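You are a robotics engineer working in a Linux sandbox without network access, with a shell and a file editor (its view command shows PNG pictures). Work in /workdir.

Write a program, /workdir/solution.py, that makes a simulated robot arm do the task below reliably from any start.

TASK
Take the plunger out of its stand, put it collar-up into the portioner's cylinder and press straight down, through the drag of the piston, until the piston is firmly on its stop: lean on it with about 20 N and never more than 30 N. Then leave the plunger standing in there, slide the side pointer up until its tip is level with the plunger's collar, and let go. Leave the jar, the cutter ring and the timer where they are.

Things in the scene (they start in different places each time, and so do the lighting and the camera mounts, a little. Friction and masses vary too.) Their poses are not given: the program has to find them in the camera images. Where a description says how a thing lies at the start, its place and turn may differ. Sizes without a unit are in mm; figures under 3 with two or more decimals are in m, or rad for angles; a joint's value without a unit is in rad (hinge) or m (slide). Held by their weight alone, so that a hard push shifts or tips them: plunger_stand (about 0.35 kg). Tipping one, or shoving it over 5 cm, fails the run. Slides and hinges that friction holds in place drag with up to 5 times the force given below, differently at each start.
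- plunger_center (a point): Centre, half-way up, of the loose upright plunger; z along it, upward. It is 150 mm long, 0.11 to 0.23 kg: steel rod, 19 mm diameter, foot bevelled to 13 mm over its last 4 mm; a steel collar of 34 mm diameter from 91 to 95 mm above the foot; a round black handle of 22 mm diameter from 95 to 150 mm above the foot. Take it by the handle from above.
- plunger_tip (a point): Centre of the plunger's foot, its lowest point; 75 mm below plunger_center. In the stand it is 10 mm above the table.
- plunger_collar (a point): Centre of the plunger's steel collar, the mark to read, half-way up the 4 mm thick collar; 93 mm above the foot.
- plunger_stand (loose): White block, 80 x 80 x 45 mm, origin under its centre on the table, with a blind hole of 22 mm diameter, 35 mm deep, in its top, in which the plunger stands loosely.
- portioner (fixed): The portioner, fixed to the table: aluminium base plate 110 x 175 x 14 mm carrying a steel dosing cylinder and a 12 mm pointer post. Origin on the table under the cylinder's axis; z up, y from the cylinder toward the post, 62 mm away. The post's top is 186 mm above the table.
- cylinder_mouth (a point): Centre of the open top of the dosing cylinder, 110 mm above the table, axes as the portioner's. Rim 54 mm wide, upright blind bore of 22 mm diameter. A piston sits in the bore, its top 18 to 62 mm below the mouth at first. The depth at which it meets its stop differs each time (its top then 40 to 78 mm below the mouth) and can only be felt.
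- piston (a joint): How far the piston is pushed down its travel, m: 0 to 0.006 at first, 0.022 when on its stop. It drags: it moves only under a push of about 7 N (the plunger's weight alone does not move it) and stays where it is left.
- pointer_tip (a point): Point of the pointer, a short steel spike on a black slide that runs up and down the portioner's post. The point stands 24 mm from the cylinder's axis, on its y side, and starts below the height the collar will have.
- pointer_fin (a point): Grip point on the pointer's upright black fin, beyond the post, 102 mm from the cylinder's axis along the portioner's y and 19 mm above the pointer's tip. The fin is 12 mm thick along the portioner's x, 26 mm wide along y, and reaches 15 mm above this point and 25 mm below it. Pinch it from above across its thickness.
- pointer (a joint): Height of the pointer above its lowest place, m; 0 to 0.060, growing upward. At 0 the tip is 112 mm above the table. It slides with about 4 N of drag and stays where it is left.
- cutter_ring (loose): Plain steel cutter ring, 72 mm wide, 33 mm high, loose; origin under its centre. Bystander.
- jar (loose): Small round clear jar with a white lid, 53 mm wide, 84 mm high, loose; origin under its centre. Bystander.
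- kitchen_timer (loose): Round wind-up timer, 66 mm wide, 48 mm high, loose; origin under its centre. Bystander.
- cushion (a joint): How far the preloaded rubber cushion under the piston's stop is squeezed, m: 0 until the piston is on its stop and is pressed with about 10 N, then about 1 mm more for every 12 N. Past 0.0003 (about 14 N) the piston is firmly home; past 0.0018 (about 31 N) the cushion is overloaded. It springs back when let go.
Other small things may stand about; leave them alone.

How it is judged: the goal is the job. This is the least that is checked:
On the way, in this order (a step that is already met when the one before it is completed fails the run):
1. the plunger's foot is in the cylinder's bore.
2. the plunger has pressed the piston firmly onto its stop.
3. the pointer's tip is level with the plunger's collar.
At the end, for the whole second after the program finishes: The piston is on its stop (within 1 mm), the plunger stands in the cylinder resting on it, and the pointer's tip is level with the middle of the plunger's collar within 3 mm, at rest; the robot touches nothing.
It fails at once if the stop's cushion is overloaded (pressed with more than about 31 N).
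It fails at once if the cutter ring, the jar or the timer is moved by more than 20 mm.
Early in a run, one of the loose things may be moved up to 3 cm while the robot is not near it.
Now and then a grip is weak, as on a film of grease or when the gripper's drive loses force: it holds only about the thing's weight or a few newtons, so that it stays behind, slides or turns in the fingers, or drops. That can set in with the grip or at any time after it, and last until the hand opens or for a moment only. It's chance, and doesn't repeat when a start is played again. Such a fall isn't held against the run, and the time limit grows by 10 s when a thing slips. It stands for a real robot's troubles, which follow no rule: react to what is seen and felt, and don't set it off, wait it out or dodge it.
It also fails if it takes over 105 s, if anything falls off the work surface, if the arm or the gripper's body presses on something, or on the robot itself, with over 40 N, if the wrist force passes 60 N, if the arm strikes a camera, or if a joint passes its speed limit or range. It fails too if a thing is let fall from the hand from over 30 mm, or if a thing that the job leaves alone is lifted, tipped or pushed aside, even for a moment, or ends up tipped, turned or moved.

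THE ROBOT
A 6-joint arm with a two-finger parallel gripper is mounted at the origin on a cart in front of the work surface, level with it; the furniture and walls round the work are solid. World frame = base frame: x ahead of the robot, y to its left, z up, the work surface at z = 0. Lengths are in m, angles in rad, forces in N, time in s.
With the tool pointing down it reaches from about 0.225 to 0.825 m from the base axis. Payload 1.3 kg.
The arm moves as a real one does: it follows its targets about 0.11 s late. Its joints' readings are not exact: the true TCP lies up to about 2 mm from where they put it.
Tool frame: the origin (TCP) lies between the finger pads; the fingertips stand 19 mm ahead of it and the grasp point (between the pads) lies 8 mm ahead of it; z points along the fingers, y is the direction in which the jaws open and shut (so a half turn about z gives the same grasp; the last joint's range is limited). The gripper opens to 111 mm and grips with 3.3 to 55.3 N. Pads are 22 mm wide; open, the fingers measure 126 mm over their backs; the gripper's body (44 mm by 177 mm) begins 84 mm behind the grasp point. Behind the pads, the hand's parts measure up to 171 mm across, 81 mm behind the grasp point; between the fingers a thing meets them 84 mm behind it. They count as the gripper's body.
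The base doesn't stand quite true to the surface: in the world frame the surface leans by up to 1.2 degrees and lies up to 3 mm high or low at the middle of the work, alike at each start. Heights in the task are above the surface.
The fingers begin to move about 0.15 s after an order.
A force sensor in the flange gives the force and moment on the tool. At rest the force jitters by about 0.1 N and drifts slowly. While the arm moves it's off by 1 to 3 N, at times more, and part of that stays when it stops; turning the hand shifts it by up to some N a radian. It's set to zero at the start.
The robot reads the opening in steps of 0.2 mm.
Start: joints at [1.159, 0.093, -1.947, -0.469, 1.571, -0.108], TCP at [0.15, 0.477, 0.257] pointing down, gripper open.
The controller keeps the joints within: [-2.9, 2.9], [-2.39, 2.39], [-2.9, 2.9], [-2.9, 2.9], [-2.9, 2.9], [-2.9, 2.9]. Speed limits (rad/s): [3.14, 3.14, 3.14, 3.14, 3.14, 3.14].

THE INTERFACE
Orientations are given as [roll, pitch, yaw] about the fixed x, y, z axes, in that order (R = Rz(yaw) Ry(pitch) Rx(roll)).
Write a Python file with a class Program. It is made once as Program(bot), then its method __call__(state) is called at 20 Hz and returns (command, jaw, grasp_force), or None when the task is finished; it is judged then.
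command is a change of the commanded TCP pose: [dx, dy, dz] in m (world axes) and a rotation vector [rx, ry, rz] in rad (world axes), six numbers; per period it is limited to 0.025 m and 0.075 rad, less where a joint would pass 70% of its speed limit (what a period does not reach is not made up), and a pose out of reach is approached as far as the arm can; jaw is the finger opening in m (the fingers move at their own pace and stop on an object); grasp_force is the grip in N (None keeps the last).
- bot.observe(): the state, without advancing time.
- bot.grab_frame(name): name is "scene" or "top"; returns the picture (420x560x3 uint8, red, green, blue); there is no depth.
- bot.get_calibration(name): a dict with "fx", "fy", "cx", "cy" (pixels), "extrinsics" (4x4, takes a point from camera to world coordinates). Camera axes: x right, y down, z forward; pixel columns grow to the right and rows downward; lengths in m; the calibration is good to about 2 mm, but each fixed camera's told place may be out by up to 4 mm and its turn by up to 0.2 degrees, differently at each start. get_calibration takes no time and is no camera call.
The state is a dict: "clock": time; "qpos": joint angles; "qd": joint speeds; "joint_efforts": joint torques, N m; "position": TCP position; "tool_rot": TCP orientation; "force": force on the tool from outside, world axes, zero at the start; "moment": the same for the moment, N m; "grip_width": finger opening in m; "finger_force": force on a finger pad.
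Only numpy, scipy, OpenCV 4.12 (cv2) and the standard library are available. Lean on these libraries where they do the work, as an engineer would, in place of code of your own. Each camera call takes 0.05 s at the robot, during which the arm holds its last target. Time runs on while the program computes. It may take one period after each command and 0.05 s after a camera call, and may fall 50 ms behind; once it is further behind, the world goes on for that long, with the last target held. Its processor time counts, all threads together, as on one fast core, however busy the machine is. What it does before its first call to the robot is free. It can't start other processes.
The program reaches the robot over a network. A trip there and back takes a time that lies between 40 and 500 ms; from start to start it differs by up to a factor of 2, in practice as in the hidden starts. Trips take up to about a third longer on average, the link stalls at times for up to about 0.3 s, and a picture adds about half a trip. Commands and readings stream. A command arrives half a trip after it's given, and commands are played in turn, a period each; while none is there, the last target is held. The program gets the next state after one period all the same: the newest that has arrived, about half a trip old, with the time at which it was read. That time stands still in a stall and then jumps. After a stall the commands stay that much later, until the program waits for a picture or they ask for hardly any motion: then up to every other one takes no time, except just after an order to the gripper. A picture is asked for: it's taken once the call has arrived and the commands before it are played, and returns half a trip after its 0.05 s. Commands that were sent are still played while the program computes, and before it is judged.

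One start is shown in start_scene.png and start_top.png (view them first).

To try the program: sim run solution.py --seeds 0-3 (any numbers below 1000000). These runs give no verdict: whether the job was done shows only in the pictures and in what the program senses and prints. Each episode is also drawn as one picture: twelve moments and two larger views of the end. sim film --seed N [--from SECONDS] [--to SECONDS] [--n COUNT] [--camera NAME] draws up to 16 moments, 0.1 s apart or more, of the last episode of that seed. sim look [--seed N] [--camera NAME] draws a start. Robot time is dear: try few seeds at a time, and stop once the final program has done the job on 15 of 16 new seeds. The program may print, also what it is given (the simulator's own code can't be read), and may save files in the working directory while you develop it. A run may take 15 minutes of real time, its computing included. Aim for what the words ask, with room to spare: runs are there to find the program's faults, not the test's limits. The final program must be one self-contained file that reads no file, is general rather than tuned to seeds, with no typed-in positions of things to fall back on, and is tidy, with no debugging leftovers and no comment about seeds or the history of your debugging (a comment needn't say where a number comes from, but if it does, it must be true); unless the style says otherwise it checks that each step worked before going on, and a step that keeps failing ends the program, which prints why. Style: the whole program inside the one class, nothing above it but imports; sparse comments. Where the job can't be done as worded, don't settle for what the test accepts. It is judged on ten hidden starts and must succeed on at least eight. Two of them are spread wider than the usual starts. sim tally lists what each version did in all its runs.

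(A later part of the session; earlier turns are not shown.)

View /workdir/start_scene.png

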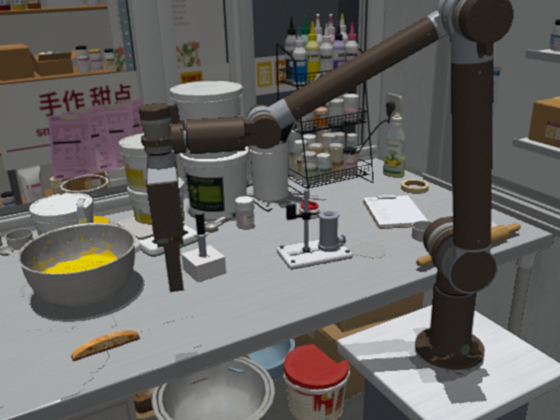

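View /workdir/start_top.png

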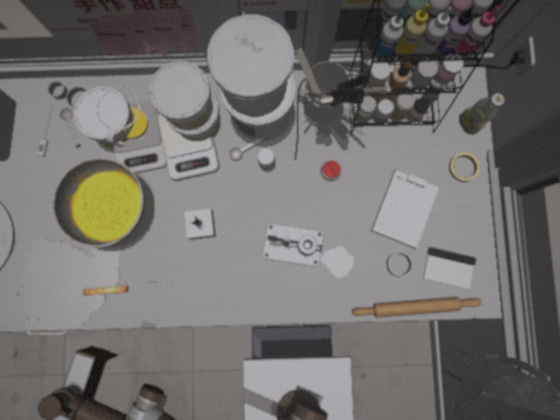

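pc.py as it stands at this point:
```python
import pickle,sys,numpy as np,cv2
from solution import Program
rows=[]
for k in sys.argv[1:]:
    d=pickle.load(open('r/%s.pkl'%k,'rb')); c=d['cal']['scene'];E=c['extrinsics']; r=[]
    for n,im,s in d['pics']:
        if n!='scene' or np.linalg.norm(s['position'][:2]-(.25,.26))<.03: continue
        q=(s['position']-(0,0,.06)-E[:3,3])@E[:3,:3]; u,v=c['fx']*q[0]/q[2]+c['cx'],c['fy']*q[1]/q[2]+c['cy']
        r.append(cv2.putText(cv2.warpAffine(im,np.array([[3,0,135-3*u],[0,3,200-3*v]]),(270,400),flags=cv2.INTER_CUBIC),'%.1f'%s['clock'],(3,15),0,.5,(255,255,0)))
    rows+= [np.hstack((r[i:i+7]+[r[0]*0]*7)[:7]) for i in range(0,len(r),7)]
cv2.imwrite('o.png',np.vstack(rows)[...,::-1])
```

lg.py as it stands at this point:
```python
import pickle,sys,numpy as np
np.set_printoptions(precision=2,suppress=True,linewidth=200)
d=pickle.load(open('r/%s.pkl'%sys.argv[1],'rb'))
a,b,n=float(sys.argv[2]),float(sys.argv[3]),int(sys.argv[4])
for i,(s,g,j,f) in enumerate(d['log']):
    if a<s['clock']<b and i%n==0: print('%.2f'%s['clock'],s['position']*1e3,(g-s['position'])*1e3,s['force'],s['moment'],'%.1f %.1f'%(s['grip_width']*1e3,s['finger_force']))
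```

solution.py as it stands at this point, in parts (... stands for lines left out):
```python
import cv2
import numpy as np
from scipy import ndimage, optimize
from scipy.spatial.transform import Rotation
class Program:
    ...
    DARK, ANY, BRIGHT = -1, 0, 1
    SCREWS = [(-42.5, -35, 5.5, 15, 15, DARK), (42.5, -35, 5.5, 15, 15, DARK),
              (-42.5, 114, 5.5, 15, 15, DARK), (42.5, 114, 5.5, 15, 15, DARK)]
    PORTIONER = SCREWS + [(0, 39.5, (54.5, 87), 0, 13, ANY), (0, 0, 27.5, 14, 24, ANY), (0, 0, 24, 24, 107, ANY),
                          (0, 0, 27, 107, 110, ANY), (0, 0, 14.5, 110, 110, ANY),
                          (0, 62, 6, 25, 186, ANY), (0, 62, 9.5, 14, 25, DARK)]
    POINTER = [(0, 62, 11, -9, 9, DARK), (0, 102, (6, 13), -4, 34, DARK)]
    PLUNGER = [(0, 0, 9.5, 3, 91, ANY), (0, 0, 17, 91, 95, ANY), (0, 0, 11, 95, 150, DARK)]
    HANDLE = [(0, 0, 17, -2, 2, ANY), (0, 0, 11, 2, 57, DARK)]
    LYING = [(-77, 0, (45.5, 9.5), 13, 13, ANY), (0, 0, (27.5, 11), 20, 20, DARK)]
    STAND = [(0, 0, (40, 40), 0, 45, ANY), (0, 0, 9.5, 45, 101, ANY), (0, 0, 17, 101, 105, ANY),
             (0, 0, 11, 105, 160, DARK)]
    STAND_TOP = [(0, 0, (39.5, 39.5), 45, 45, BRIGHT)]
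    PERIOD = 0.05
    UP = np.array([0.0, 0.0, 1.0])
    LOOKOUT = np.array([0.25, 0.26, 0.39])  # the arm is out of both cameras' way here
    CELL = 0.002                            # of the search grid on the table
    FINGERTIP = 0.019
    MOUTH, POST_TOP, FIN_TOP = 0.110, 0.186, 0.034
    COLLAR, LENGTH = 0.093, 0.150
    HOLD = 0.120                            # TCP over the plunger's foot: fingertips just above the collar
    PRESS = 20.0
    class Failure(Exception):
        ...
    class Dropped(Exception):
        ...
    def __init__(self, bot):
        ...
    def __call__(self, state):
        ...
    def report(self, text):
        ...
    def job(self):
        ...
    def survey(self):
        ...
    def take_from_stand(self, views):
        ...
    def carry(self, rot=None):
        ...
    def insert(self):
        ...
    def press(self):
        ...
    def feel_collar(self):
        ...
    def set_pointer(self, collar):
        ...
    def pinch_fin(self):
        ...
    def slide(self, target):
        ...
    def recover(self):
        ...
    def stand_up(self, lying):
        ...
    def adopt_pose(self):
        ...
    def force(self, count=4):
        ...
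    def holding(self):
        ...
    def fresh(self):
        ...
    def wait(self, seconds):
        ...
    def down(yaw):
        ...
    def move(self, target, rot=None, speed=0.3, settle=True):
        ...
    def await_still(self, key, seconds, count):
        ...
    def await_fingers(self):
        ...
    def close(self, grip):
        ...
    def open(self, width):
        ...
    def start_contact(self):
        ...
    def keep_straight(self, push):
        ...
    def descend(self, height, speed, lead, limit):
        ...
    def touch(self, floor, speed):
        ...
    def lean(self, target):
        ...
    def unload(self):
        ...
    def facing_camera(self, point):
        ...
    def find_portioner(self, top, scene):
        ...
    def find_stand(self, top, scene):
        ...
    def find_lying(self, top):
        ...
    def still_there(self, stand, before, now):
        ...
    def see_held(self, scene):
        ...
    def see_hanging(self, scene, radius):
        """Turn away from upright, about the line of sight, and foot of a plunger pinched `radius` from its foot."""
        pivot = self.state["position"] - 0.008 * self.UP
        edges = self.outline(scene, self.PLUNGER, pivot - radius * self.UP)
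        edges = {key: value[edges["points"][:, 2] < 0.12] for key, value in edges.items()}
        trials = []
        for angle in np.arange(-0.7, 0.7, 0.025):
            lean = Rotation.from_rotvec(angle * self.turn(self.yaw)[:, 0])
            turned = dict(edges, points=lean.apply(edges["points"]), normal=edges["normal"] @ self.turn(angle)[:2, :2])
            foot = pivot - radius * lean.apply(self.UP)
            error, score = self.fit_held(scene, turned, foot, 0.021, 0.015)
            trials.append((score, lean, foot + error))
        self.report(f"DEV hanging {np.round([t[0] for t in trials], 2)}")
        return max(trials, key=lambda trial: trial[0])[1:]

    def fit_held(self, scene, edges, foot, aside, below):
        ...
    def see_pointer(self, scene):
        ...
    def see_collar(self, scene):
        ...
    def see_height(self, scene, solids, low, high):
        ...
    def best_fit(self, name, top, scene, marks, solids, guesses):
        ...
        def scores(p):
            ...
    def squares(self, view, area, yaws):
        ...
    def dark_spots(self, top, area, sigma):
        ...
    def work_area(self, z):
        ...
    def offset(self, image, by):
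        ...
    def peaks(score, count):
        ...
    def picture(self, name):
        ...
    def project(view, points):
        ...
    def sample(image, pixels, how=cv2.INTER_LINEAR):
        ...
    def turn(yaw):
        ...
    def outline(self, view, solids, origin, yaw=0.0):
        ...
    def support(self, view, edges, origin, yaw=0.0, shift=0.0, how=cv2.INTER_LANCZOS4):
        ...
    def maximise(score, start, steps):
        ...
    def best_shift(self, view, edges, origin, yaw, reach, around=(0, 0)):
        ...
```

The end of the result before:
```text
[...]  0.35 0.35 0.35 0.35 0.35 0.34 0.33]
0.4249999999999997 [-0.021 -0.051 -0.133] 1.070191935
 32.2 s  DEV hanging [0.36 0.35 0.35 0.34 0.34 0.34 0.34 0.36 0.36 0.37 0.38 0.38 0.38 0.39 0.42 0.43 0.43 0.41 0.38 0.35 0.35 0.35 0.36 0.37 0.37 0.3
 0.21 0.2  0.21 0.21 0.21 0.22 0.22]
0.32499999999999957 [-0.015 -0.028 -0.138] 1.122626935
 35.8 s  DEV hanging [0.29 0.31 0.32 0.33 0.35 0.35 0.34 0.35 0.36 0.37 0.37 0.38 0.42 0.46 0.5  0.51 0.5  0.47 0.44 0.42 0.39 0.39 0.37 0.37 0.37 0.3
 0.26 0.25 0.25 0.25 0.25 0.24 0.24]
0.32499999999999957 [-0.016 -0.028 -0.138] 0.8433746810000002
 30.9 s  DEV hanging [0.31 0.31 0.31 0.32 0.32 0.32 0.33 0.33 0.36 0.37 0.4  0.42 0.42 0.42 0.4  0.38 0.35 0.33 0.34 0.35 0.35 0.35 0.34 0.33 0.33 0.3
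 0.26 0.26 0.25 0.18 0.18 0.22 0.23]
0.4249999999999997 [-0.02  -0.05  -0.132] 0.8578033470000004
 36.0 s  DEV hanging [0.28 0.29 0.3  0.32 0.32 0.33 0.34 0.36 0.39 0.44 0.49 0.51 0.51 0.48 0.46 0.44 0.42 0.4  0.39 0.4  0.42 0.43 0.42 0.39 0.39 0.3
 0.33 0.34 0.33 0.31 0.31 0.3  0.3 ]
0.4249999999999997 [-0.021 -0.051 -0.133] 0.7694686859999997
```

```bash
cd /workdir; sed -i 's/self.turn(angle)\[:2/self.turn(-angle)[:2/; s/np.arange(-0.7, 0.7, 0.025)/np.arange(-0.6, 0.61, 0.025)/; s/foot, 0.021, 0.015/foot, 0.018, 0.015/; /DEV hanging/d' solution.py
F='grep -v -e drawn -e printed -e origin.*shift'
echo table 0.35 > fault.txt; sim run dev.py --seeds 11-12 | $F; echo bore > fault.txt; sim run dev.py --seeds 14 | $F;  echo stand > fault.txt; sim run dev.py --seeds 15 | $F; echo rim 0.011 > fault.txt; sim run dev.py --seeds 16 | $F; echo fin > fault.txt; sim run dev.py --seeds 17 | $F
```

```text
seed 11: ran (86.28 s, 3.19 s of it while the program computed)
  peaks (forces smoothed over 0.04 s; joint_speed as a share of its limit): {'wrist_N': 20.04, 'joint_speed': 0.52}
     12.3 s  DEV held [-0.0004 -0.0005  0.0047] 0.4069
    inject 14.6917
     15.6 s  The plunger fell out of the hand.
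     17.7 s  DEV bore 0.1481 stand 0.2061 lying {'origin': array([0.5448, 0.1306, 0.    ]), 'yaw': 1.0904, 'score': 0.5061}
     33.0 s  DEV held [-0.0004 -0.0009 -0.    ] 0.4608
     56.0 s  Pressed 17 mm down, leaning with 19.6 N.
     70.4 s  The pointer's tip is -29.5 mm from the collar.
     83.8 s  The pointer's tip is +0.2 mm from the collar.
    saved 411193
seed 12: ran (64.72 s, 4.16 s of it while the program computed)
  peaks (forces smoothed over 0.04 s; joint_speed as a share of its limit): {'wrist_N': 57.5, 'joint_speed': 0.65}
     12.0 s  DEV held [-0.0001 -0.0001 -0.0238] 0.4897
     12.0 s  The plunger slid in the fingers; gripping it anew.
     16.5 s  DEV held [0.0004 0.0008 0.0009] 0.4752
    inject 18.4833
     19.3 s  The plunger fell out of the hand.
     21.6 s  DEV bore 0.1446 stand 0.0995 lying {'origin': array([0.3136, 0.0642, 0.    ]), 'yaw': 5.9924, 'score': 0.6012}
     36.9 s  DEV held [ 0.0019  0.0025 -0.0064] 0.3863
     54.0 s  The plunger fell out of the hand.
     57.1 s  DEV bore 0.1457 stand 0.0994 lying {'origin': array([ 0.3333, -0.249 ,  0.    ]), 'yaw': 4.3063, 'score': 0.5141}
     63.2 s  Giving up: something is in the way of the fallen plunger.
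    saved 415045
2 run
seed 14: ran (65.8 s, 1.18 s of it while the program computed)
  peaks (forces smoothed over 0.04 s; joint_speed as a share of its limit): {'wrist_N': 19.3, 'joint_speed': 0.39}
     11.7 s  DEV held [0.0015 0.0025 0.0003] 0.3583
     15.8 s  DEV held [ 0.0008  0.0021 -0.0009] 0.3879
    inject 19.5417
     30.3 s  Pressed 20 mm down, leaning with 20.0 N.
     50.0 s  The pointer's tip is -17.1 mm from the collar.
     62.8 s  The pointer's tip is +0.4 mm from the collar.
    saved 409222
1 run
seed 15: ran (91.71 s, 2.22 s of it while the program computed)
  peaks (forces smoothed over 0.04 s; joint_speed as a share of its limit): {'wrist_N': 19.2, 'joint_speed': 0.39}
      8.2 s  The stand is not where it was; looking again.
    inject 20.8333
     21.7 s  The plunger fell out of the hand.
     24.6 s  DEV bore 0.3456 stand 0.6178 lying {'origin': array([0.2157, 0.5015, 0.    ]), 'yaw': 1.1229, 'score': 0.3515}
     29.8 s  The stand is not where it was; looking again.
     46.5 s  DEV held [-0.0002 -0.0004  0.0004] 0.4128
     60.3 s  Pressed 21 mm down, leaning with 19.5 N.
     74.6 s  The pointer's tip is -44.0 mm from the collar.
     88.7 s  The pointer's tip is +0.7 mm from the collar.
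    saved 411585
1 run
seed 16: ran (84.28 s, 1.01 s of it while the program computed)
  peaks (forces smoothed over 0.04 s; joint_speed as a share of its limit): {'wrist_N': 21.06, 'joint_speed': 0.4}
     11.0 s  DEV held [0.0002 0.0004 0.0022] 0.4177
     14.7 s  DEV held [-0.0007 -0.001  -0.0015] 0.4221
     18.1 s  The plunger met the rim; trying beside it.
     19.4 s  DEV held [ 0.0004  0.0006 -0.0008] 0.3533
     22.3 s  The plunger met the rim; trying beside it.
     23.7 s  DEV held [-0.0008 -0.0012  0.0007] 0.3636
     41.0 s  Pressed 19 mm down, leaning with 20.0 N.
     54.7 s  The pointer's tip is -38.6 mm from the collar.
     69.0 s  The pointer's tip is +2.1 mm from the collar.
     81.5 s  The pointer's tip is +1.0 mm from the collar.
    saved 408312
1 run
seed 17: ran (75.33 s, 0.82 s of it while the program computed)
  peaks (forces smoothed over 0.04 s; joint_speed as a share of its limit): {'wrist_N': 18.76, 'joint_speed': 0.4}
     11.1 s  DEV held [0.0018 0.0023 0.0016] 0.4563
     14.6 s  DEV held [ 0.0019  0.0037 -0.0001] 0.4455
     31.9 s  Pressed 20 mm down, leaning with 19.6 N.
     46.3 s  The pointer's tip is -32.5 mm from the collar.
     60.0 s  The pointer's tip is -8.8 mm from the collar.
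     72.4 s  The pointer's tip is +0.2 mm from the collar.
    saved 430988
1 run
```

```bash
cd /workdir; python3 pc.py 415045 411585; python3 lg.py 415045 38 55 6 | cut -c1-130; python3 lg.py 409222 29 43 8 | cut -c1-130;python3 lg.py 408312 57 68.5 6 | cut -c1-130
```

View /workdir/o.png

```bash
cd /workdir; sim film --seed 12 --from 36 --to 55 --n 16
```

```text
38.11 [ 411.02 -112.65  292.32] [ -0.9    0.42 -17.58] [-0.41  1.07 -1.69] [-0.1   0.08 -0.01] 21.2 40.0
38.41 [ 411.5  -113.39  276.51] [-1.37  1.16 -1.76] [-0.41  0.66 -0.93] [-0.11  0.06 -0.02] 21.2 40.0
38.69 [ 411.61 -113.48  275.16] [-1.49  1.25 -0.92] [-0.61  0.44 -1.14] [-0.11  0.1  -0.  ] 21.2 40.0
39.01 [ 411.64 -113.48  274.67] [-1.52  1.25 -3.43] [-0.42  0.61 -0.89] [-0.1   0.06 -0.02] 21.2 40.0
39.31 [ 411.56 -113.45  271.71] [-1.42  1.21 -3.46] [-0.21  0.4  -0.87] [-0.11  0.06 -0.01] 21.2 40.0
39.58 [ 411.59 -113.44  269.07] [-1.45  1.19 -3.83] [-0.25  0.65 -1.47] [-0.11  0.06 -0.02] 21.2 40.0
39.91 [ 411.61 -113.47  265.84] [-1.46  1.21 -3.6 ] [-0.34  1.05 -1.39] [-0.11  0.05 -0.  ] 21.2 40.0
40.21 [ 411.62 -113.45  262.83] [-1.46  1.19 -3.59] [-0.69  0.82 -1.12] [-0.12  0.06  0.01] 21.2 40.0
40.50 [ 411.62 -113.46  259.93] [-1.47  1.2  -3.83] [-0.64  0.53 -1.69] [-0.09  0.05  0.01] 21.2 40.0
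40.81 [ 411.73 -113.52  257.09] [-1.58  1.25 -5.79] [-0.52  0.74 -1.33] [-0.13  0.04 -0.02] 21.2 40.0
41.09 [ 411.61 -113.47  252.47] [-1.47  1.2  -5.98] [-0.5   0.73 -1.27] [-0.11  0.06 -0.02] 21.2 40.0
41.41 [ 411.6  -113.49  247.4 ] [-1.46  1.21 -5.71] [-0.19  1.06 -1.07] [-0.11  0.08 -0.01] 21.2 40.0
41.72 [ 411.6  -113.53  242.47] [-1.45  1.28 -5.57] [-0.47  0.56 -0.78] [-0.1   0.08 -0.01] 21.2 40.0
42.01 [ 411.61 -113.52  237.82] [-1.46  1.29 -5.73] [-0.54  0.42 -1.05] [-0.12  0.07 -0.  ] 21.2 40.0
42.30 [ 411.58 -113.53  233.12] [-1.42  1.31 -5.83] [-0.63  0.75 -0.92] [-0.12  0.05 -0.01] 21.2 40.0
42.62 [ 411.6  -113.51  228.08] [-1.43  1.31 -5.59] [-0.45  0.72 -1.25] [-0.11  0.06  0.01] 21.2 40.0
42.90 [ 411.58 -113.51  223.51] [-1.4   1.32 -5.81] [-0.2   0.08 -1.42] [-0.12  0.08 -0.01] 21.2 40.0
43.21 [ 411.59 -113.51  218.58] [-1.4   1.34 -5.69] [-0.79  0.41 -1.55] [-0.14  0.06 -0.01] 21.2 40.0
43.49 [ 411.63 -113.42  214.08] [-1.45  1.24 -5.99] [-0.36  0.53 -1.36] [-0.1   0.08 -0.01] 21.2 40.0
43.80 [ 411.66 -113.38  209.15] [-1.49  1.17 -5.85] [-0.34  0.73 -1.1 ] [-0.11  0.1  -0.02] 21.2 40.0
44.11 [ 411.65 -113.39  204.21] [-1.49  1.15 -5.72] [-0.48  0.9  -1.69] [-0.12  0.06 -0.02] 21.2 40.0
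44.41 [ 411.65 -113.4   199.42] [-1.52  1.13 -5.73] [-0.09  0.29 -1.11] [-0.09  0.05  0.01] 21.2 40.0
44.70 [ 411.65 -113.42  194.76] [-1.52  1.12 -5.86] [-0.26  0.84 -1.5 ] [-0.13  0.08 -0.01] 21.2 40.0
45.00 [ 411.61 -113.49  189.93] [-1.49  1.18 -5.84] [-0.02  0.8  -1.38] [-0.14  0.07 -0.03] 21.2 40.0
45.31 [ 411.61 -113.56  185.04] [-1.49  1.27 -5.74] [-0.86  0.38 -1.02] [-0.1   0.04 -0.01] 21.2 40.0
45.59 [ 411.58 -113.55  180.46] [-1.44  1.29 -5.97] [-0.43  0.74 -1.17] [-0.1   0.05  0.  ] 21.2 40.0
45.90 [ 411.6  -113.54  175.56] [-1.46  1.31 -5.87] [-0.34  0.85 -1.2 ] [-0.1   0.07  0.  ] 21.2 40.0
46.22 [ 411.57 -113.56  170.46] [-1.41  1.36 -5.56] [-0.06  0.15 -1.24] [-0.09  0.08 -0.  ] 21.2 40.0
46.51 [ 411.58 -113.52  165.79] [-1.41  1.35 -5.7 ] [-0.47  0.88 -0.94] [-0.1   0.07 -0.01] 21.2 40.0
46.79 [ 411.62 -113.46  161.26] [-1.44  1.29 -5.97] [-0.47  0.89 -0.86] [-0.11  0.05 -0.01] 21.2 40.0
47.09 [ 413.19 -115.    158.73] [-2.73  2.59 -5.79] [-1.54  0.92  4.74] [-0.    0.22  0.01] 21.2 40.0
47.42 [ 415.78 -116.83  158.53] [-3.04  2.17  0.04] [-2.74  1.16 11.94] [0.15 0.36 0.04] 21.2 40.0
47.71 [ 416.05 -117.13  158.56] [-3.21  2.38  1.48] [-0.67 -0.27 10.8 ] [-0.06 -0.09 -0.01] 21.2 40.0
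48.02 [ 415.8  -117.07  158.69] [-2.97  2.32  2.51] [ 0.74 -0.01  6.7 ] [-0.2  -0.33 -0.07] 21.2 40.0
48.30 [ 414.85 -116.55  158.72] [-2.01  1.8   3.33] [0.64 0.22 5.12] [-0.16 -0.26 -0.05] 21.2 40.0
48.60 [ 412.92 -115.94  158.8 ] [-0.09  1.19  3.49] [0.2  0.96 2.4 ] [-0.07 -0.11 -0.03] 21.2 40.0
48.91 [ 411.63 -116.91  159.49] [1.21 2.16 2.8 ] [-0.61  1.04 -1.44] [-0.11  0.08 -0.01] 21.2 40.0
49.21 [ 413.99 -116.19  162.18] [-1.15  1.44  0.11] [-0.23  0.71 -0.25] [-0.11  0.06 -0.01] 36.0 0.0
49.51 [ 414.16 -115.88  162.27] [ 3.99  7.88 13.82] [-0.22  1.08  0.1 ] [-0.11  0.05 -0.  ] 36.0 0.0
49.82 [ 418.53 -110.85  173.02] [2.08 5.99 9.73] [-0.7   1.09 -0.18] [-0.12  0.05  0.01] 36.0 0.0
50.11 [ 422.69 -103.46  182.67] [-2.07 -1.4   1.94] [-0.88  0.64 -0.27] [-0.1   0.04  0.  ] 36.0 0.0
50.41 [ 422.41 -103.66  184.02] [-1.8  -1.2   3.64] [-0.24  1.25 -0.04] [-0.12  0.04 -0.01] 36.0 0.0
50.72 [ 421.92 -103.46  186.43] [-1.31 -1.4   4.74] [ 0.12  1.72 -0.48] [-0.1   0.08  0.01] 36.0 0.0
51.02 [ 422.45 -103.59  190.38] [-1.84 -1.27  4.06] [0.06 1.47 0.55] [-0.11  0.06  0.01] 36.0 0.0
51.30 [ 422.46 -103.54  193.52] [-1.85 -1.32  3.25] [0.68 0.98 0.52] [-0.11  0.07  0.01] 36.0 0.0
51.61 [ 422.45 -103.5   196.12] [-1.84 -1.36  0.57] [0.73 2.2  0.18] [-0.1   0.07  0.04] 36.0 0.0
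51.91 [ 422.45 -103.84  197.21] [ -1.84  -1.02 -28.61] [1.13 1.7  0.31] [-0.09  0.07  0.03] 36.0 0.0
52.21 [ 425.49 -104.89  180.77] [ -4.88   0.03 -47.73] [1.   1.36 0.89] [-0.07  0.04  0.03] 36.0 0.0
52.51 [ 425.57 -104.95  143.34] [ -4.96   0.08 -16.85] [ 1.56  1.26 -0.2 ] [-0.08  0.07  0.02] 36.0 0.0
52.81 [ 423.96 -105.14  128.92] [-3.35  0.28 -2.43] [1.52 1.76 0.27] [-0.08  0.07  0.02] 36.0 0.0
53.12 [ 423.03 -105.68  127.62] [-2.42  0.82 -1.13] [0.48 2.45 3.69] [0.03 0.32 0.01] 36.0 1.4
53.41 [ 423.02 -105.71  127.58] [-2.41  0.85 -1.09] [-0.83  2.9   6.4 ] [ 0.12  0.59 -0.02] 36.0 2.9
53.70 [ 421.61 -110.41  127.51] [-1.    5.55 -1.02] [-1.59  2.83  6.62] [0.09 0.46 0.01] 2.0 3.0
54.01 [ 421.54 -110.89  127.51] [-0.83  6.37  4.64] [-0.99  2.59  6.16] [-0.    0.53  0.05] 0.4 3.1
54.31 [ 421.24 -110.75  127.59] [-0.52  6.23 68.77] [4.56 0.76 2.44] [-0.34 -0.5   0.05] 0.4 1.4
54.61 [ 417.46 -106.96  172.88] [ 3.25  2.44 94.45] [ 1.42  0.92 -0.04] [-0.1   0.05  0.05] 40.0 0.0
54.92 [ 419.45 -107.77  249.34] [-2.72 11.74 33.22] [ 1.04  1.31 -0.28] [-0.11  0.07  0.03] 49.9 0.0
29.13 [475.46 280.57 194.32] [-14.9    4.72 -14.46] [-0.89 -1.12 16.43] [-0.64  0.17 -0.01] 21.0 40.4
29.52 [475.16 280.64 194.24] [-15.15   4.5  -14.86] [-0.6  -0.93 17.71] [-0.61  0.15 -0.  ] 21.0 40.3
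29.93 [474.88 280.7  194.19] [-15.27   4.24 -14.93] [-0.61 -0.83 18.31] [-0.56  0.11 -0.01] 21.0 40.3
30.32 [474.65 280.71 194.14] [-15.19   4.03 -14.83] [-0.42 -0.69 18.87] [-0.51  0.07  0.01] 21.0 40.3
30.74 [474.46 280.7  194.08] [-9.9   2.69 -9.79] [-0.06 -0.18 19.39] [-0.48  0.03  0.02] 21.0 40.3
31.13 [474.79 280.54 194.12] [-2.72  0.85 -2.5 ] [-0.61 -0.23 18.58] [-0.44  0.07 -0.02] 21.0 40.3
31.54 [476.71 279.11 194.54] [-2.06  1.6   0.1 ] [-0.49  0.62 13.65] [-0.13  0.09 -0.01] 21.0 40.1
31.94 [477.71 278.47 194.75] [-3.07  2.24  1.88] [-0.74  1.06 11.09] [-0.08  0.17 -0.01] 21.0 40.1
32.31 [477.11 279.   194.96] [-2.47  1.71  3.5 ] [-0.36  0.79  9.27] [-0.07  0.12 -0.  ] 21.0 40.0
32.73 [475.44 279.89 195.14] [-0.79  0.82  4.77] [-0.29  1.26  6.64] [-0.03  0.   -0.  ] 21.0 40.0
33.14 [474.43 280.21 195.2 ] [0.22 0.5  5.83] [0.43 0.8  4.77] [ 0.02 -0.08  0.01] 21.0 40.0
33.54 [471.96 280.66 195.47] [ 2.35 -0.42  0.75] [ 0.75  1.35 -1.77] [ 0.21 -0.3  -0.  ] 21.0 39.9
33.92 [474.24 281.48 198.06] [ 0.08 -1.25 -1.84] [-0.32  0.55 -0.11] [-0.03  0.02  0.01] 26.1 0.0
34.33 [474.77 281.13 198.22] [-0.6  -0.81 -3.34] [-0.24  0.86  0.1 ] [-0.03  0.01  0.02] 26.1 0.0
34.74 [473.97 280.68 197.04] [ 0.22  0.03 -3.28] [0.24 0.62 0.03] [-0.02  0.02  0.01] 26.1 0.0
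35.14 [474.05 280.71 195.56] [ 0.28  0.44 -2.68] [-0.38  0.87  0.3 ] [-0.02  0.03 -0.  ] 26.1 0.0
35.54 [474.28 280.58 193.53] [ 0.11  1.04 -2.85] [-0.33  0.61  0.31] [-0.01  0.04  0.  ] 26.1 0.0
35.94 [474.07 281.86 191.59] [ 0.24 -0.08 -2.96] [-0.62  0.6   0.01] [-0.01  0.02  0.  ] 26.1 0.0
36.34 [473.87 282.25 189.54] [ 0.6  -0.76 -3.04] [-0.03  1.16  0.38] [-0.03  0.02  0.  ] 26.1 0.0
36.73 [473.75 282.42 187.41] [ 0.94 -1.32 -3.11] [0.07 0.6  0.1 ] [-0.03  0.01  0.01] 26.1 0.0
37.15 [473.73 282.46 185.15] [ 1.21 -1.8  -2.98] [0.2  0.81 0.15] [-0.02  0.03 -0.  ] 26.1 0.0
37.54 [474.07 281.92 183.08] [ 1.09 -1.64 -3.11] [-0.42  0.59  0.39] [-0.02  0.03  0.01] 26.1 0.0
37.94 [474.67 280.89 180.88] [ 0.39 -0.45 -3.11] [0.16 0.86 0.48] [-0.03  0.03  0.01] 26.1 0.0
38.34 [474.77 280.7  178.7 ] [ 0.05  0.15 -3.13] [-0.21  0.88  0.09] [-0.02  0.01  0.  ] 26.1 0.0
38.75 [474.77 280.65 176.44] [-0.21  0.66 -3.07] [0.04 0.73 0.43] [-0.02  0.02  0.01] 26.1 0.0
39.14 [474.78 280.65 174.29] [-0.48  1.11 -3.11] [-0.27  0.5   0.25] [-0.03  0.03  0.  ] 26.1 0.0
39.54 [473.97 282.03 172.09] [ 0.27 -0.15 -3.12] [0.14 0.67 0.31] [-0.03  0.02 -0.01] 26.1 0.0
39.93 [473.74 282.49 169.95] [ 0.73 -1.   -3.18] [ 0.14  0.87 -0.11] [-0.02  0.01 -0.02] 26.1 0.0
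40.35 [473.69 282.53 167.63] [ 1.05 -1.51 -3.06] [-0.27  0.77  0.22] [-0.03  0.02 -0.  ] 26.1 0.0
40.75 [473.71 282.53 165.44] [ 1.3  -1.98 -3.07] [0.   0.63 0.22] [-0.03  0.01 -0.01] 26.1 0.0
41.14 [474.25 281.63 163.3 ] [ 0.95 -1.42 -3.13] [0.01 1.29 0.12] [-0.03  0.01  0.01] 26.1 0.0
41.54 [474.76 280.72 161.11] [ 0.27 -0.23 -3.13] [-0.22  0.98 -0.28] [-0.04  0.03 -0.  ] 26.1 0.0
41.93 [474.77 280.67 158.93] [ 0.    0.26 -3.1 ] [-0.22  0.73  0.13] [-0.01  0.01  0.  ] 26.1 0.0
42.34 [474.79 280.67 156.75] [-0.28  0.72 -3.11] [-0.02  0.97  0.18] [-0.04  0.02 -0.  ] 26.1 0.0
42.75 [474.76 280.65 154.5 ] [-0.51  1.2  -3.02] [-0.06  0.57  0.05] [-0.04  0.01 -0.  ] 26.1 0.0
57.06 [592.01 -58.55 152.97] [ -1.4    1.13 -15.38] [-1.41  6.69  0.76] [ 0.3   0.08 -0.09] 33.9 0.0
57.35 [590.98 -57.66 140.16] [-0.37  0.24 -2.57] [-1.33  6.98  0.41] [ 0.28  0.08 -0.09] 33.9 0.0
57.67 [590.37 -56.87 138.52] [ 0.24 -0.54 -0.93] [-1.04  6.95  0.06] [ 0.28  0.07 -0.1 ] 33.9 0.0
57.96 [590.27 -56.83 138.28] [ 0.34 -0.58 -0.69] [-1.16  6.75  0.36] [ 0.29  0.07 -0.11] 33.9 0.0
58.27 [588.65 -56.65 137.74] [ 1.96 -0.77 -0.15] [-11.52   8.77   9.82] [ 0.67  2.18 -0.19] 19.4 5.1
58.55 [588.61 -56.65 137.76] [ 2.   -0.76 -0.17] [-11.33   8.77   9.03] [ 0.65  2.14 -0.19] 19.4 5.1
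58.86 [588.65 -56.63 137.76] [-0.06 -0.6  -0.17] [-11.11   8.93   9.17] [ 0.65  2.12 -0.2 ] 19.6 5.0
59.16 [588.28 -56.61 137.68] [-3.39 -0.28 -0.09] [-10.92   8.71  10.63] [ 0.66  2.12 -0.2 ] 18.8 5.0
59.44 [584.8  -56.45 135.01] [ 0.09 -0.44  2.58] [-4.78  7.84  6.29] [ 0.44  0.89 -0.19] 12.1 5.0
59.77 [584.79 -56.46 135.01] [-0.09 -0.41  2.58] [-4.65  7.81  6.37] [ 0.43  0.86 -0.21] 12.1 5.0
60.07 [584.74 -56.45 135.  ] [-0.04 -0.41  5.6 ] [-4.93  7.88  7.06] [ 0.48  1.14 -0.29] 11.9 45.0
60.37 [584.55 -56.43 135.18] [ 0.15 -0.43 11.41] [ 3.1   6.2  -2.09] [ 0.2  -0.36 -0.23] 11.9 45.0
60.67 [584.3  -56.49 137.88] [ 0.4  -0.38 14.71] [ 15.93   5.11 -11.96] [-0.34 -3.06 -0.15] 11.9 45.0
60.95 [584.32 -56.51 143.38] [ 0.38 -0.36 15.21] [ 15.87   5.44 -12.42] [-0.34 -3.08 -0.12] 11.9 45.0
61.27 [584.35 -56.54 149.55] [ 0.35 -0.33 15.04] [ 15.99   5.25 -11.95] [-0.35 -3.11 -0.12] 11.9 45.0
61.56 [584.39 -56.54 155.28] [ 0.31 -0.33 15.31] [ 15.79   4.95 -11.99] [-0.37 -3.14 -0.12] 11.9 45.0
61.86 [584.42 -56.52 161.12] [ 0.28 -0.35 15.03] [ 16.15   4.91 -11.92] [-0.38 -3.17 -0.12] 11.9 45.0
62.16 [584.44 -56.55 166.74] [ 0.26 -0.32 13.28] [ 16.09   5.03 -12.25] [-0.39 -3.19 -0.13] 11.9 45.0
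62.47 [584.47 -56.56 170.84] [ 0.23 -0.3  11.66] [ 16.1    5.42 -12.21] [-0.38 -3.22 -0.14] 11.9 45.0
62.75 [584.48 -56.57 173.29] [ 0.22 -0.29 10.72] [ 16.23   5.41 -11.83] [-0.39 -3.22 -0.13] 11.9 45.0
63.06 [584.49 -56.57 175.02] [ 0.21 -0.29  9.91] [ 16.43   5.12 -12.04] [-0.4  -3.24 -0.11] 11.9 45.0
63.35 [584.49 -56.57 176.  ] [ 0.21 -0.3   9.46] [ 16.24   4.92 -12.  ] [-0.39 -3.24 -0.13] 11.9 45.0
63.67 [584.51 -56.57 176.67] [ 0.19 -0.3   9.24] [ 16.24   5.   -12.14] [-0.39 -3.23 -0.12] 11.9 45.0
63.95 [584.5  -56.58 177.06] [ 0.14 -0.2   6.23] [ 16.2    4.85 -11.88] [-0.4  -3.25 -0.13] 11.9 45.0
64.27 [584.52 -56.59 177.24] [-0.01  0.01 -0.19] [ 15.29   5.12 -11.68] [-0.36 -3.06 -0.15] 11.9 45.0
64.56 [584.61 -56.56 177.14] [-0.11 -0.01 -1.32] [ 8.85  6.15 -7.43] [-0.01 -1.33 -0.19] 11.9 45.1
64.86 [584.61 -56.53 177.06] [-0.11 -0.05 -1.76] [ 7.59  6.38 -4.86] [ 0.09 -0.9  -0.18] 11.9 45.2
65.17 [584.62 -56.52 177.06] [-0.12 -0.06 -1.77] [ 7.21  6.64 -4.45] [ 0.11 -0.74 -0.18] 11.9 45.2
65.47 [583.73 -55.93 176.72] [ 0.77 -0.65 -1.42] [-1.6   6.75 -0.42] [ 0.3   0.08 -0.11] 29.9 0.0
65.77 [583.89 -55.83 176.14] [ 0.73 -0.69 13.71] [-1.38  7.14 -0.09] [ 0.29  0.08 -0.11] 30.1 0.0
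66.06 [580.4  -55.2  174.58] [ 4.39 -1.23 35.62] [-1.99  7.18 -1.33] [ 0.29  0.08 -0.13] 30.1 0.0
66.72 [584.15 -56.08 210.2 ] [ 0.64 -0.35 -4.64] [-1.2   6.71 -0.14] [ 0.27  0.06 -0.1 ] 30.1 0.0
67.03 [585.71 -56.43 211.67] [-0.92 -0.   -6.96] [-1.33  7.1  -0.86] [ 0.28  0.05 -0.12] 23.6 0.0
67.30 [585.46 -56.34 209.64] [-0.66 -0.1  -4.94] [-1.73  6.95  0.02] [ 0.28  0.08 -0.11] 0.4 0.0
67.61 [584.58 -55.81 205.98] [ 0.21 -0.62 -1.28] [-1.13  7.17  0.26] [ 0.29  0.06 -0.11] 0.4 0.0
67.92 [584.49 -55.56 205.38] [ 0.31 -0.88 -1.28] [-1.1   6.67  0.21] [ 0.28  0.07 -0.1 ] 0.4 0.0
68.21 [584.45 -55.53 204.87] [ 0.36 -0.92 -1.67] [-1.26  6.79  0.25] [ 0.29  0.08 -0.1 ] 0.4 0.0
```

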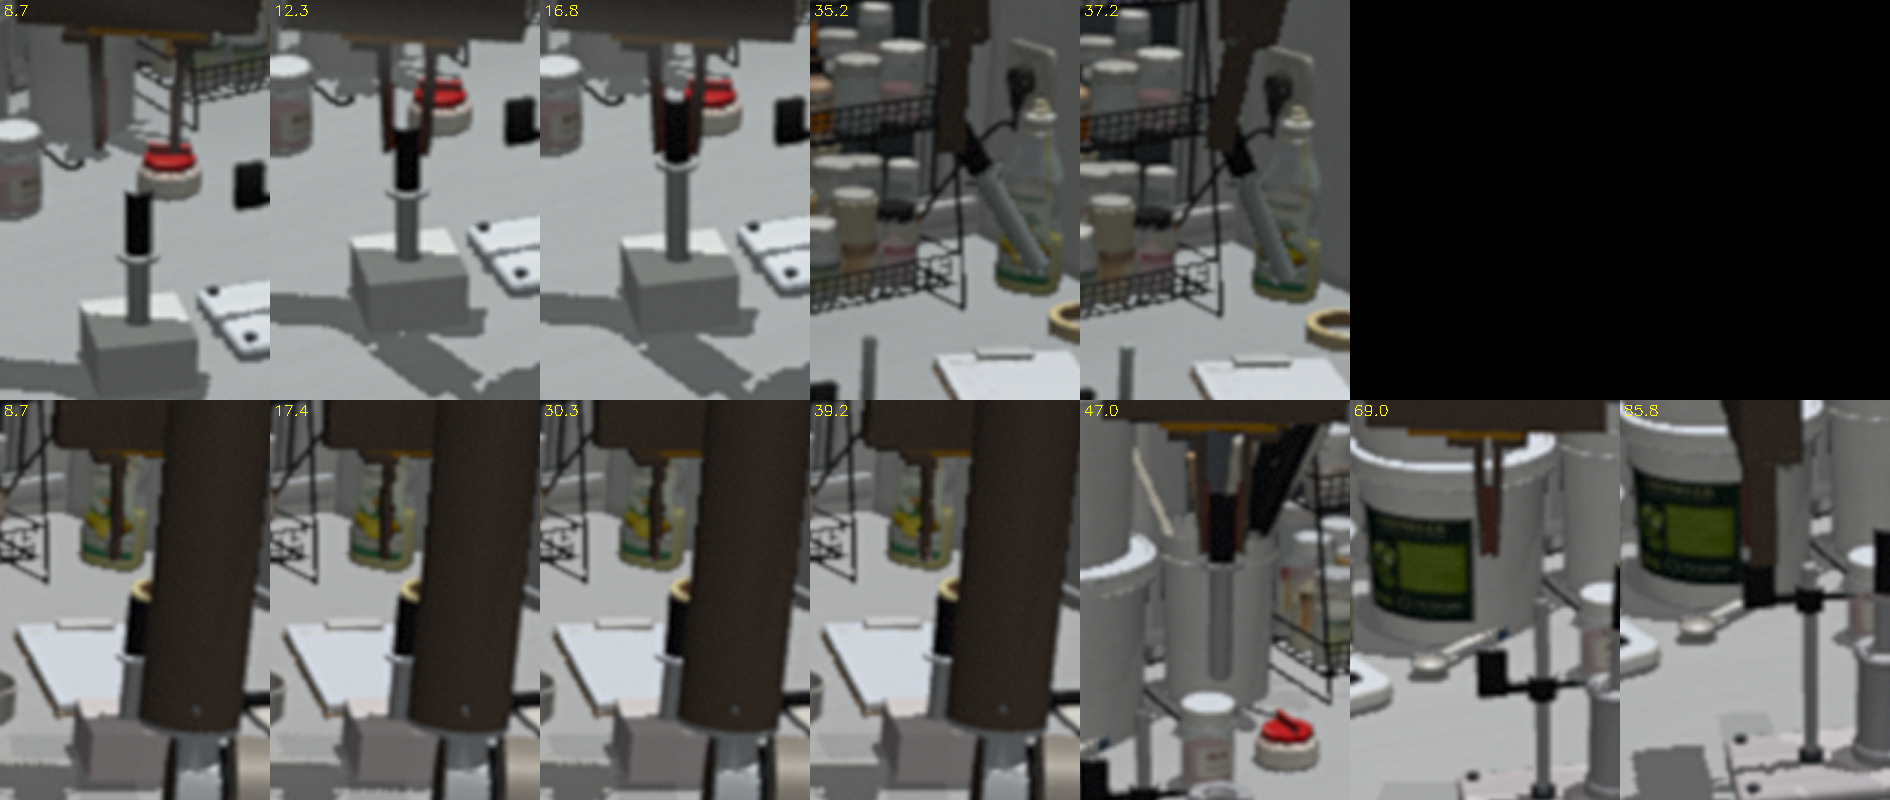

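```text
picture: /workdir/pics/part_1_12.png
```

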